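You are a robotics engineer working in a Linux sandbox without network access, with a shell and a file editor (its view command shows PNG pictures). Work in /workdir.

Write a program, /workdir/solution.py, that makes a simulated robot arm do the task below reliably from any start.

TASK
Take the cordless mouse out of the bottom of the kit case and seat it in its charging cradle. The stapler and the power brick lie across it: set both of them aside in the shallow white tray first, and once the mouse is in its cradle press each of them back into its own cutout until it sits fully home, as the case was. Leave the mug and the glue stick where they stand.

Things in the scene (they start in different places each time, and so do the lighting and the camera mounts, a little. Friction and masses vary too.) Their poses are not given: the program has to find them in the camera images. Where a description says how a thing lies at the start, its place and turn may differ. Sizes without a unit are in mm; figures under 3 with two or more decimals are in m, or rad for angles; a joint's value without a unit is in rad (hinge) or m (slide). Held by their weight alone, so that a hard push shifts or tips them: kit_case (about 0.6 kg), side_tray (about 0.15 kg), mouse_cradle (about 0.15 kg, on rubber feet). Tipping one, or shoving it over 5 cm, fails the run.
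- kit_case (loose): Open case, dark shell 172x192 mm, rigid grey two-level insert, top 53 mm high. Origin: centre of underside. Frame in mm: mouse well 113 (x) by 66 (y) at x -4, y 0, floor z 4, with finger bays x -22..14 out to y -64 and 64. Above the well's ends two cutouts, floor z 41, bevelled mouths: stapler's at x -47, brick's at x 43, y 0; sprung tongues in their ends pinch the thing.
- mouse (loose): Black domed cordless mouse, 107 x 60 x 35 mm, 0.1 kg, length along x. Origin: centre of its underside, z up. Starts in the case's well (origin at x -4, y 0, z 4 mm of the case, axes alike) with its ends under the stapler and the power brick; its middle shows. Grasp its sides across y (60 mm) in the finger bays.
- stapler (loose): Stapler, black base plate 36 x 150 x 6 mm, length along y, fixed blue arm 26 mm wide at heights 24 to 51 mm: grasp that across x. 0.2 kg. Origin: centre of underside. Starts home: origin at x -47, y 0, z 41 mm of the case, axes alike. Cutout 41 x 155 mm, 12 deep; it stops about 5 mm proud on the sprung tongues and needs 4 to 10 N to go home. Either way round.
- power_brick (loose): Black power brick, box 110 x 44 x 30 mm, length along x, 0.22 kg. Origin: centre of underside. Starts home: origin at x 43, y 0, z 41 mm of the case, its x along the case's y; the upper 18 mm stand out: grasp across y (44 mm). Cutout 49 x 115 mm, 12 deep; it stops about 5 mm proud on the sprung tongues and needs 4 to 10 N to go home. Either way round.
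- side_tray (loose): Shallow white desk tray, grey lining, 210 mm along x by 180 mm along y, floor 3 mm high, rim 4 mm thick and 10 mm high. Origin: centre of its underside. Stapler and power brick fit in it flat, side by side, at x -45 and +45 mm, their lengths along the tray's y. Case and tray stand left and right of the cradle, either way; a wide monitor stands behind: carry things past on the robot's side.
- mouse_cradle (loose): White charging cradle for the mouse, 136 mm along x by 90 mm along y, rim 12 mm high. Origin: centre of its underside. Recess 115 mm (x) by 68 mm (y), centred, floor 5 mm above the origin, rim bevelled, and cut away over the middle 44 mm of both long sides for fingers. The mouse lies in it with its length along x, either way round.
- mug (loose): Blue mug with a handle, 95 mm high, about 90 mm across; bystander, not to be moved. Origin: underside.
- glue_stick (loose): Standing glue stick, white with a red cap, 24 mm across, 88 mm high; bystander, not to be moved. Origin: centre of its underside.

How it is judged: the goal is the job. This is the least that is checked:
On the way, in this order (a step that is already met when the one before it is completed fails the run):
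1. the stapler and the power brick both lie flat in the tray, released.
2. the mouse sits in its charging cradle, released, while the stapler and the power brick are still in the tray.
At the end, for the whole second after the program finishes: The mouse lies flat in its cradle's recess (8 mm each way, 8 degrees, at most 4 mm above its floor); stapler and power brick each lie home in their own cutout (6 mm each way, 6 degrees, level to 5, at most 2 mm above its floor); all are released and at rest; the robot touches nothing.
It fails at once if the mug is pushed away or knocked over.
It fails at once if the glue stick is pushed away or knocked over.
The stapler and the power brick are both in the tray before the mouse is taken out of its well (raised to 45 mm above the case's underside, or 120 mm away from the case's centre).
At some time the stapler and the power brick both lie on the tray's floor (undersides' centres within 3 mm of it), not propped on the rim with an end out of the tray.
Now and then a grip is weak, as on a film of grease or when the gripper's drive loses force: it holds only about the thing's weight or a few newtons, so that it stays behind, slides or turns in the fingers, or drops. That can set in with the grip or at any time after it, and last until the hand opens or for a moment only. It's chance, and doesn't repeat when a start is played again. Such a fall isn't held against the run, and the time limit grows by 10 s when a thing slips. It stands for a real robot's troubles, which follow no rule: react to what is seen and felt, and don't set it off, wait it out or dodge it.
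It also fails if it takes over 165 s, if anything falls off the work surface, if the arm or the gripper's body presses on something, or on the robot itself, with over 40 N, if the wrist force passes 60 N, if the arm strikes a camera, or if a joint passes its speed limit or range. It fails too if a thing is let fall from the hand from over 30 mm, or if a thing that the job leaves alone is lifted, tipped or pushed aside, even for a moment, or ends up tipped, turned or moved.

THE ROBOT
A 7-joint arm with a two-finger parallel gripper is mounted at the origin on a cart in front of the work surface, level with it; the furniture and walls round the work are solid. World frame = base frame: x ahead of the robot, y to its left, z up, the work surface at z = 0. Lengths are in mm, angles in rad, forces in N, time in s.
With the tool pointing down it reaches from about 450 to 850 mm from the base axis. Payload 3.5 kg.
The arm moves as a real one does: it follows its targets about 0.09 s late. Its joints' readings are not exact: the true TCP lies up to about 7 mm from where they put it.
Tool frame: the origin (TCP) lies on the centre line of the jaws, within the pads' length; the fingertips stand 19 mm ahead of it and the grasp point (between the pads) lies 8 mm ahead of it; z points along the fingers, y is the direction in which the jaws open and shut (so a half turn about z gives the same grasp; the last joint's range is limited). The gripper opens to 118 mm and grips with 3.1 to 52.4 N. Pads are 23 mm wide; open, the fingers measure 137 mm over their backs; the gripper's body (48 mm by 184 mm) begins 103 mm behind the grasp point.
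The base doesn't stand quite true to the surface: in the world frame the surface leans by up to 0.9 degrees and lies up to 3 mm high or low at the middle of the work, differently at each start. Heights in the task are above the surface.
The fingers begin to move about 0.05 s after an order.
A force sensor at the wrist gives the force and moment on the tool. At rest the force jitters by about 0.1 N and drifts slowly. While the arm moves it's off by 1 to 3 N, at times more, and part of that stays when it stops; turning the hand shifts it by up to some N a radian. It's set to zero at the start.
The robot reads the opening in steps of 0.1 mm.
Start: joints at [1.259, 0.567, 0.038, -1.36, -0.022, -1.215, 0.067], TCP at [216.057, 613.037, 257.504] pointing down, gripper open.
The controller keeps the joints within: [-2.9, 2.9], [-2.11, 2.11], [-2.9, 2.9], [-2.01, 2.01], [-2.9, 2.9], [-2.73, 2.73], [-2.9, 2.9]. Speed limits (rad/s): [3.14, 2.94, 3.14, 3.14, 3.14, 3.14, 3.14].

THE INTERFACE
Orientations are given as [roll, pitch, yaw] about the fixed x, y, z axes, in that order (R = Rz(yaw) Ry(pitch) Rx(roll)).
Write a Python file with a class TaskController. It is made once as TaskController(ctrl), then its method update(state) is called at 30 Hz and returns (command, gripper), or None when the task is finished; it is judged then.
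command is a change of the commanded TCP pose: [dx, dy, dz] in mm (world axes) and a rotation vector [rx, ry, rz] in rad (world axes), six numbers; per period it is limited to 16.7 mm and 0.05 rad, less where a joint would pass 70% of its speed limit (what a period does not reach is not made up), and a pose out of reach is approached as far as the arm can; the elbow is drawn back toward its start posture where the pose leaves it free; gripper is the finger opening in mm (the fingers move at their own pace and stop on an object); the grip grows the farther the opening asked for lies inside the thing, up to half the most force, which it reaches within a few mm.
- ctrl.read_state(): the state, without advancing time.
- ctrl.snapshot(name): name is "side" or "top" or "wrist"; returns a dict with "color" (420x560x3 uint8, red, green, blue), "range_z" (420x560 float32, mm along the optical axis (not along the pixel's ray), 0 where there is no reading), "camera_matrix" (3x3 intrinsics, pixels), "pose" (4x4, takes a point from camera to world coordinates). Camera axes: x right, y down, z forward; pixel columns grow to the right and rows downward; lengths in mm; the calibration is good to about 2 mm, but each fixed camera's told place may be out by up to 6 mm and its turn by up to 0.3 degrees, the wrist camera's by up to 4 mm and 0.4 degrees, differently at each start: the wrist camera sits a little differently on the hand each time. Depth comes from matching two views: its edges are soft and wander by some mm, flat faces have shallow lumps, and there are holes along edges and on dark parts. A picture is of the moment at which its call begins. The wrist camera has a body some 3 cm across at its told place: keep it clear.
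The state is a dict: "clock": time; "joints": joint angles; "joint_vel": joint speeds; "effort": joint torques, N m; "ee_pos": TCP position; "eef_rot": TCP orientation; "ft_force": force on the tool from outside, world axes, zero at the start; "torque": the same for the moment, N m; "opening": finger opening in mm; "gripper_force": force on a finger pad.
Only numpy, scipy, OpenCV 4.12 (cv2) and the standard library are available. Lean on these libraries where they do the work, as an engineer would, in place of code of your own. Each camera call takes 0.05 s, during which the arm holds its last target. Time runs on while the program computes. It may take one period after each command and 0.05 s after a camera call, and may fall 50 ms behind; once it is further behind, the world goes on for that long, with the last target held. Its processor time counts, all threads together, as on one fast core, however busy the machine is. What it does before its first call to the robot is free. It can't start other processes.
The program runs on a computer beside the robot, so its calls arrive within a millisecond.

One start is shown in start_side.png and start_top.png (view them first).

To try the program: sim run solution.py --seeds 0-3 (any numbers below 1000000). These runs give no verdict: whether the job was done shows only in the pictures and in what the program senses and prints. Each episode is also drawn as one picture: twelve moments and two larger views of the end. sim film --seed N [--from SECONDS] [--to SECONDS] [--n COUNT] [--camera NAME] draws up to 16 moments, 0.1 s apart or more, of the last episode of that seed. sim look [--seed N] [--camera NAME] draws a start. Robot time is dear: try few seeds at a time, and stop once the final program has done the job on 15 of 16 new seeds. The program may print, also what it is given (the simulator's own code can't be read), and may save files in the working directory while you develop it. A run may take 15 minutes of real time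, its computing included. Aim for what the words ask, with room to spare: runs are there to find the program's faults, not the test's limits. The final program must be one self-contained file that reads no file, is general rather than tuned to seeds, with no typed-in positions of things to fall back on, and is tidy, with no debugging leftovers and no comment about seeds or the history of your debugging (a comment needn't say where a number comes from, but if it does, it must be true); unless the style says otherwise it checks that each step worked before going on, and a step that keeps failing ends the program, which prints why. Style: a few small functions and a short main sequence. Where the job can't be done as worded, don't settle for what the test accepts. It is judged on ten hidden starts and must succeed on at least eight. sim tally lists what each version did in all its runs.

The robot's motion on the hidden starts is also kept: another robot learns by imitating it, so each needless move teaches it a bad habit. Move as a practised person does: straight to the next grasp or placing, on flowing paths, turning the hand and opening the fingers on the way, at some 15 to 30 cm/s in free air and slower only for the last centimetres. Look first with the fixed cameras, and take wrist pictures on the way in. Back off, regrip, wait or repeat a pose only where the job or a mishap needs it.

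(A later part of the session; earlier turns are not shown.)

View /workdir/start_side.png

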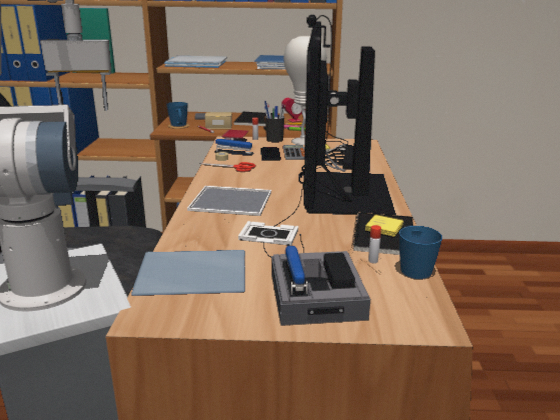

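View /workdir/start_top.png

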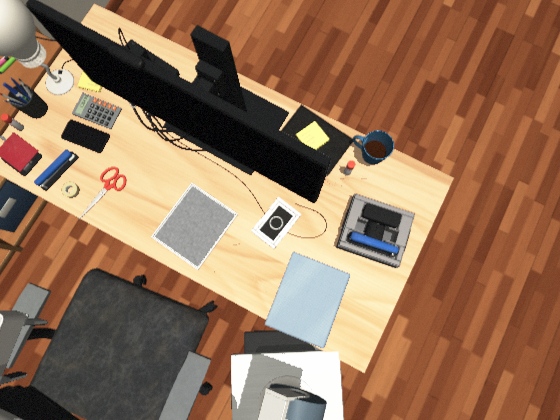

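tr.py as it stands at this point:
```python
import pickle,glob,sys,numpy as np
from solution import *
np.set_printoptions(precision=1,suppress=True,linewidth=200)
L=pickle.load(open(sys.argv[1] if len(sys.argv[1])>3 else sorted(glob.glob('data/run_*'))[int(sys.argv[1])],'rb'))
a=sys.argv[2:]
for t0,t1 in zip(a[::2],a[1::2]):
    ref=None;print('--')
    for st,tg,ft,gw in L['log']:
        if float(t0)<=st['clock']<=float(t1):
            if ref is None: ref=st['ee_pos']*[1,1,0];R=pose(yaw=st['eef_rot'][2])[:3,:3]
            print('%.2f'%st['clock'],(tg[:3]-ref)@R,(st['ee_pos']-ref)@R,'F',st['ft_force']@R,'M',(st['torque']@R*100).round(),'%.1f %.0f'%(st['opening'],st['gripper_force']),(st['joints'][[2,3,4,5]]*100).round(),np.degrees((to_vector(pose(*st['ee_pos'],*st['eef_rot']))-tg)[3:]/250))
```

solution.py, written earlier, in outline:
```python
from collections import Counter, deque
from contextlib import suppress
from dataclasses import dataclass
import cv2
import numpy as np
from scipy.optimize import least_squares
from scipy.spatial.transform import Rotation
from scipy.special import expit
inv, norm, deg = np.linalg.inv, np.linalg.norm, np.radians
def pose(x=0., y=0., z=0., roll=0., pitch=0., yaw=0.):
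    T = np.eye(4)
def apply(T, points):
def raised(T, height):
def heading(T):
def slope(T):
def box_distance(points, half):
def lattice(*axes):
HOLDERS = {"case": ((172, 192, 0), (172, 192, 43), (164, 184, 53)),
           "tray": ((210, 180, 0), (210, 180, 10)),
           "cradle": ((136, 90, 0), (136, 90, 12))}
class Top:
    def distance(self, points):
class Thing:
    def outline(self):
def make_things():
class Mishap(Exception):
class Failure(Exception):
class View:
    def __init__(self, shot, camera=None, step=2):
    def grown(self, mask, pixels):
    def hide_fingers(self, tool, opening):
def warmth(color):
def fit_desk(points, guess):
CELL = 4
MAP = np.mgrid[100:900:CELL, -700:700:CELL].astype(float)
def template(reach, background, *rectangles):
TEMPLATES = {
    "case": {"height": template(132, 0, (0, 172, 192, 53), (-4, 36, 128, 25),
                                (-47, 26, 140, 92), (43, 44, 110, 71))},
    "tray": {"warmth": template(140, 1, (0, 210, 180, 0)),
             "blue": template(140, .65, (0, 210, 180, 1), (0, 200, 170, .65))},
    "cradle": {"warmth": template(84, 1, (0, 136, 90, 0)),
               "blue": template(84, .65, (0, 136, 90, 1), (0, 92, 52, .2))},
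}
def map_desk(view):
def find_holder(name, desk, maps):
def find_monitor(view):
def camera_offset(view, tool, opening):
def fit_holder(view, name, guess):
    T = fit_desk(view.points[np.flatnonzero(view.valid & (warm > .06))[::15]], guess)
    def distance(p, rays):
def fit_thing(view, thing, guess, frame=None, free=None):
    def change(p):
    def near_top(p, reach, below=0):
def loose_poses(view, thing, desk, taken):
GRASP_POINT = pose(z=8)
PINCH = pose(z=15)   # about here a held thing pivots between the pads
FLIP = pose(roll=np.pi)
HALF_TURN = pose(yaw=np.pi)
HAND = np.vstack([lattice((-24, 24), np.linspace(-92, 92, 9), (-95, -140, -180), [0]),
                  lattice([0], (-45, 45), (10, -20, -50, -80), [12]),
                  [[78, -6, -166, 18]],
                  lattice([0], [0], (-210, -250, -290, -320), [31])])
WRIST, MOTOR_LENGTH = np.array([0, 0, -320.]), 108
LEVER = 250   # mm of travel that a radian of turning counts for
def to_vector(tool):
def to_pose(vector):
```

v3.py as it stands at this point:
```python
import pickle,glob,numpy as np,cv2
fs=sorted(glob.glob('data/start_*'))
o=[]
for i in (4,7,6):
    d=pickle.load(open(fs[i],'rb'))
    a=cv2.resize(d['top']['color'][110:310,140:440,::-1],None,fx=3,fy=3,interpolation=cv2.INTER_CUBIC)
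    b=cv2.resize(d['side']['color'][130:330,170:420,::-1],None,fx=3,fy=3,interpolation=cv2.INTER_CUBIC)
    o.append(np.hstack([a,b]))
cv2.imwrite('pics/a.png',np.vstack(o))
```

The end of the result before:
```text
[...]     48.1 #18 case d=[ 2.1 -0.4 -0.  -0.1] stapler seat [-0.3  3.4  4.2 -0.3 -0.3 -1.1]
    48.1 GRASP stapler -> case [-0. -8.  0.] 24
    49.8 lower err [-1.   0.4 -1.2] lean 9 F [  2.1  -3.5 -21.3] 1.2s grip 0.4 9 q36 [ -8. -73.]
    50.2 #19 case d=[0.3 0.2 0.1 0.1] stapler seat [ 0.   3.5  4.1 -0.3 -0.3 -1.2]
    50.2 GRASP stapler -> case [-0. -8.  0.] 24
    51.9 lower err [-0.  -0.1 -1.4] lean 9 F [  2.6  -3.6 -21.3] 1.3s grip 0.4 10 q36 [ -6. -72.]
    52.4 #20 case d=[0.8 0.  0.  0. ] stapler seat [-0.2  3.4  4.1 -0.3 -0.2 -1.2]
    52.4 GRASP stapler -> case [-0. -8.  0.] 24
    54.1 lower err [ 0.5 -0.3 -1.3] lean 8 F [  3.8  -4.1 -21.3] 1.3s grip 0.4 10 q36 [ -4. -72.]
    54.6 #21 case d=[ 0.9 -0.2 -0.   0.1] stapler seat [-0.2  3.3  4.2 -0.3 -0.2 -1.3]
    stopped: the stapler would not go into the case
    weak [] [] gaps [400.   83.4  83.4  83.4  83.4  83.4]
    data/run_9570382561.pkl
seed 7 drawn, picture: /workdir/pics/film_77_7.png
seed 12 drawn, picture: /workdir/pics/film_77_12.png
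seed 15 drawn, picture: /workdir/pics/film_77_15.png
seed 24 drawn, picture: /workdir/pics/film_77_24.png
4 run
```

```bash
cd /workdir; cat > ov.py <<'E'
import pickle,glob,sys,numpy as np
from solution import *
L=pickle.load(open(sys.argv[1],'rb'));TH={t.name:t for t in make_things()};ims=[]
for i in map(int,sys.argv[2:]):
    s=L['shots'][i];im=(255*(s['shot']['color'][...,::-1]/255)**.75).astype('u1').copy()
    for j,n,g,T in L['fits']:
        if j!=i or T is None: continue
        for l,w,z in (HOLDERS[n][1:] if n in HOLDERS else [TH[n].size]):
            c=np.array([[1,1],[1,-1],[-1,-1],[-1,1]])*[l/2,w/2]
            u=apply(inv(s['camera'])@T,np.c_[c,[z]*4])@s['shot']['camera_matrix'].T;u=u[:,:2]/u[:,2:]
            cv2.polylines(im,[np.int32(u*16)],True,(0,255,0) if n in HOLDERS else (0,0,255),1,cv2.LINE_AA,4)
    cv2.putText(im,str(i),(5,20),0,.7,(0,0,255),2);ims.append(im)
while len(ims)%3: ims.append(ims[0]*0)
cv2.imwrite('pics/a.png',np.vstack([np.hstack(ims[k:k+3]) for k in range(0,len(ims),3)]))
E
python3 ov.py data/run_9570382561.pkl 0 3 6 10 16 18; python3 tr.py data/run_9549480283.pkl 28.6 29.5 37.3 38.3 | cut -c1-120
```

View /workdir/pics/a.png

```text
--
28.62 [ 15.3   5.3 103. ] [  0.    0.  110.7] F [-0.5  0.2 -1.4] M [-2. -1.  3.] 43.8 26 [ -27. -187.   22.  -72.] [ 0.1
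28.66 [ 17.8   6.4 102. ] [  4.4   1.4 109.4] F [ 0.6  1.1 -1.2] M [-1. -5.  2.] 43.8 26 [ -27. -186.   22.  -72.] [ 0.1
28.69 [18.3  6.6 99.9] [  8.2   3.  107.7] F [ 1.2  2.  -2.5] M [-1. -7.  1.] 43.8 26 [ -27. -186.   22.  -72.] [ 0.1 -0
28.73 [18.6  6.7 97.2] [ 11.4   4.5 105.9] F [ 1.   0.9 -2.4] M [ -0. -11.   2.] 43.8 26 [ -27. -185.   22.  -72.] [ 0.1
28.76 [18.7  6.8 95. ] [ 13.6   5.8 104. ] F [ 1.5  0.6 -0.8] M [ -2. -12.   1.] 43.8 26 [ -27. -185.   22.  -72.] [ 0.1
28.79 [18.8  6.8 95. ] [ 14.7   7.2 101.9] F [ 1.2  0.6 -0.7] M [-1. -7.  1.] 43.8 26 [ -27. -185.   22.  -72.] [ 0.2  0
28.82 [18.8  6.8 95. ] [15.4  8.2 99.4] F [-1.   1.4 -1.9] M [7. 4. 2.] 43.8 26 [ -27. -185.   22.  -71.] [ 0.3  0.4 -0.
28.86 [18.8  6.8 95. ] [16.4  8.5 97.4] F [-0.2  1.4 -1.9] M [ 2. -1.  1.] 43.8 26 [ -27. -185.   22.  -71.] [ 0.3  0.4 
28.89 [18.8  6.8 95. ] [17.3  8.5 95.9] F [-0.2  1.4 -2.1] M [-1. -4.  1.] 43.8 26 [ -27. -185.   22.  -71.] [ 0.3  0.3 
28.93 [18.8  6.8 95. ] [17.9  8.4 95.2] F [-0.2  1.  -2.1] M [-1. -1.  1.] 43.8 26 [ -27. -185.   22.  -70.] [ 0.2  0.3 
28.96 [18.8  6.8 94. ] [18.5  8.2 95. ] F [-0.1  0.7 -1.9] M [-1.  0.  1.] 43.8 26 [ -27. -185.   22.  -70.] [ 0.2  0.2 
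28.99 [18.8  6.8 92.6] [19.1  7.9 95. ] F [-0.7  0.4 -1.6] M [-0. -1.  1.] 43.8 26 [ -27. -185.   22.  -70.] [ 0.1  0.1 
29.02 [18.8  6.8 91.5] [19.7  7.6 95. ] F [-0.2  0.6 -1. ] M [-1.  3.  0.] 43.8 26 [ -27. -185.   22.  -70.] [ 0.  0. -0
29.06 [18.9  6.8 90.7] [20.6  7.2 94.9] F [-0.5  0.2 -0.9] M [-1.  1.  2.] 43.8 26 [ -27. -185.   22.  -70.] [-0.  -0.1 
29.09 [18.9  6.8 89.7] [21.6  6.9 94.6] F [ 0.2  0.5 -1.8] M [-2.  1.  2.] 43.8 26 [ -26. -185.   22.  -69.] [-0.1 -0.2 
29.12 [18.9  6.8 88.4] [22.5  6.8 94. ] F [ 0.1  0.7 -1.4] M [-2. -2.  1.] 43.8 26 [ -26. -185.   23.  -69.] [-0.2 -0.3 
29.16 [18.9  6.8 86.8] [23.1  6.8 93.3] F [-1.   0.4 -1.3] M [-1. -2.  2.] 43.8 26 [ -26. -185.   23.  -69.] [-0.2 -0.4 
29.19 [18.9  6.8 85.3] [23.7  6.9 92.4] F [-1.4  0.3 -1.5] M [-1. -3.  4.] 43.8 26 [ -26. -185.   23.  -68.] [-0.2 -0.4 
29.23 [18.7  6.8 84.5] [24.1  6.9 91.3] F [-1.5  1.5  2.8] M [11. -5.  5.] 43.8 26 [ -26. -185.   23.  -68.] [-0.2 -0.4 
29.26 [18.6  6.7 83.7] [24.3  6.6 90.2] F [-0.5  0.   4.5] M [7. 1. 1.] 43.8 26 [ -26. -185.   23.  -68.] [-0.2 -0.4  0.
29.29 [18.4  6.5 83. ] [23.9  6.5 88.8] F [-1.  -0.3  4.4] M [ 1. -5.  2.] 43.8 26 [ -26. -185.   23.  -68.] [-0.2 -0.4 
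29.32 [18.4  6.4 82.4] [23.3  6.4 87.4] F [0.4 0.1 3.7] M [ -1. -32.   2.] 43.8 26 [ -26. -185.   23.  -68.] [-0.2 -0.3 
29.36 [18.4  6.3 82. ] [22.8  6.4 86.1] F [0.6 0.3 4. ] M [ -1. -45.   2.] 43.8 26 [ -26. -185.   23.  -67.] [-0.2 -0.3 
29.39 [18.4  6.3 85.6] [22.5  6.3 85.4] F [ 1.5  6.6 35. ] M [122. -72.   6.] 43.8 26 [ -26. -185.   23.  -67.] [-0.2 -0
29.43 [18.4  6.3 85.6] [22.5  6.3 85.3] F [ 2.4  8.2 41.7] M [162. -73.   9.] 43.8 26 [ -26. -185.   23.  -67.] [-0.1 -0
29.46 [18.4  6.3 85.6] [22.1  6.5 84.9] F [-3.2  3.5  0.4] M [20. 20.  1.] 44.7 0 [ -26. -185.   23.  -67.] [-0.1 -0.2  
29.49 [18.4  6.3 85.6] [21.9  6.5 84.9] F [-1.2  1.4  2. ] M [3. 4. 2.] 48.8 0 [ -26. -186.   23.  -67.] [-0.1 -0.2  0.1
--
37.33 [ 0.8 -0.7 86.4] [ 0.   0.  88.4] F [-0.1 -0.   0.1] M [-0.  7.  1.] 68.0 0 [ -21. -192.   30.  -59.] [ 0.2  0.1 -
37.36 [ 0.8 -0.7 86.3] [-0.1 -0.1 88. ] F [-0.1  0.   0.2] M [-0.  7.  1.] 68.0 0 [ -21. -192.   30.  -58.] [ 0.2  0.1 -
37.39 [ 0.8 -0.7 86.1] [-0.1 -0.2 87.7] F [-0.3  0.4  0.4] M [1. 6. 1.] 68.0 0 [ -21. -192.   30.  -58.] [ 0.1  0.1 -0.1
37.42 [ 0.8 -0.7 85.9] [-0.  -0.3 87.5] F [-0.4  0.5  0.1] M [-1.  6.  2.] 68.0 0 [ -21. -192.   30.  -58.] [ 0.1  0.1 -
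37.46 [ 0.8 -0.7 85.8] [-0.  -0.5 87.3] F [-0.2  0.2  0.6] M [-0.  7.  1.] 68.0 0 [ -21. -192.   30.  -58.] [ 0.1  0.  -
37.49 [ 0.8 -0.7 85.6] [-0.  -0.6 87. ] F [-0.2  0.4  0.1] M [-1.  8.  0.] 68.0 0 [ -21. -192.   30.  -58.] [ 0.1  0.  -
37.52 [ 0.8 -0.7 85.6] [ 0.1 -0.6 86.8] F [-0.   0.5  0.3] M [-2.  9.  0.] 68.0 0 [ -21. -192.   30.  -58.] [ 0.1  0.  -
37.56 [ 0.8 -0.7 85.6] [ 0.3 -0.5 86.5] F [-0.2  0.7 -0. ] M [-0.  6.  2.] 68.0 0 [ -21. -192.   30.  -58.] [ 0.1  0.  -
37.59 [ 0.8 -0.7 85.6] [ 0.4 -0.3 86.3] F [-0.5  0.9  0.1] M [0. 6. 1.] 67.1 0 [ -21. -192.   30.  -58.] [ 0.1  0.  -0.1
37.62 [ 0.8 -0.7 85.6] [ 0.6 -0.2 86.1] F [-0.4  0.6  0.2] M [1. 6. 1.] 63.0 0 [ -21. -192.   30.  -58.] [ 0.1  0.  -0.1
37.66 [ 0.8 -0.7 85.6] [ 0.6 -0.1 85.9] F [-0.2  0.3  0.2] M [1. 6. 2.] 57.0 0 [ -21. -192.   30.  -58.] [ 0.1  0.  -0. 
37.69 [ 0.8 -0.7 85.6] [ 0.6 -0.  85.9] F [-0.3  0.2  0.3] M [0. 6. 1.] 50.1 0 [ -21. -192.   30.  -58.] [ 0.1  0.  -0. 
37.73 [ 0.8 -0.7 85.6] [ 0.6 -0.1 85.9] F [-1.   4.2  2.5] M [44. 14. -8.] 43.8 27 [ -21. -192.   30.  -58.] [ 0.1  0.  
37.76 [ 0.8 -0.7 86.7] [ 0.6 -0.1 85.9] F [-0.4  0.8  1.7] M [11.  6.  4.] 43.8 26 [ -21. -192.   30.  -58.] [ 0.1  0.  
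37.79 [ 0.8 -0.7 88.7] [ 0.6 -0.1 85.9] F [-0.6  0.5  1.5] M [ 9. 10.  4.] 43.8 26 [ -21. -192.   30.  -58.] [ 0.1  0.  
37.83 [ 0.8 -0.7 90.7] [ 0.6 -0.1 85.9] F [-0.5  0.5  1.5] M [10.  9.  4.] 43.8 26 [ -21. -192.   30.  -58.] [ 0.1  0.  
37.86 [ 0.8 -0.7 92.7] [ 0.6 -0.1 85.9] F [-0.6  0.7  1.6] M [10.  8.  5.] 43.8 26 [ -21. -192.   30.  -58.] [ 0.1  0.  
37.89 [ 0.8 -0.7 94.7] [ 0.6 -0.1 85.9] F [ 0.1 -0.3 -0.5] M [-8.  3.  3.] 43.8 20 [ -21. -192.   30.  -58.] [ 0.1  0.  
37.92 [ 0.8 -0.7 97.8] [ 0.2  0.5 86.3] F [-0.2 -0.7 -2.2] M [-11.   5.  -1.] 44.0 10 [ -21. -192.   30.  -58.] [ 0.2  0
37.96 [  0.8  -0.7 102. ] [-0.5  1.6 87.1] F [-0.5  0.7 -1.3] M [-14.   9.  -1.] 44.0 9 [ -21. -192.   30.  -59.] [ 0.4 
37.99 [  0.8  -0.7 107. ] [-1.3  2.9 88.7] F [ 0.4  0.7 -2.4] M [-13.   5.   2.] 44.0 9 [ -21. -192.   30.  -59.] [ 0.5 
38.02 [  0.8  -0.6 111.4] [-2.1  3.4 91.3] F [-1.6 -0.2 -2.6] M [-24.  10.   5.] 43.8 9 [ -21. -192.   30.  -60.] [ 0.6 
38.11 [  0.8  -0.5 114.7] [ -1.7   2.  101.5] F [0.3 0.7 0.7] M [-3.  6.  1.] 31.6 0 [ -22. -191.   29.  -62.] [ 0.4 -0.
38.14 [  0.8  -0.4 117.4] [ -1.2   1.3 105.2] F [ 1.4  1.2 -0.1] M [-3.  7. -0.] 27.8 0 [ -22. -191.   29.  -63.] [ 0.3 
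38.17 [  0.8  -0.4 119.2] [ -1.    1.1 108.7] F [-0.1  1.1  0.3] M [-3.  6.  2.] 25.9 0 [ -22. -190.   28.  -63.] [ 0.3 
38.21 [  0.8  -0.4 120. ] [ -0.8   0.9 112.1] F [-0.1  0.4 -0. ] M [-3.  7.  2.] 24.9 0 [ -23. -190.   28.  -64.] [ 0.3 
38.24 [  0.8  -0.4 121.5] [ -0.4   0.7 115.2] F [-0.3  0.6  0.5] M [0. 7. 1.] 24.5 0 [ -23. -189.   28.  -65.] [ 0.2 -0.
38.27 [  0.8  -0.4 121.5] [  0.1   0.6 117.7] F [-0.5  0.9  0. ] M [-4.  5.  2.] 24.2 0 [ -23. -189.   27.  -66.] [ 0.1
```

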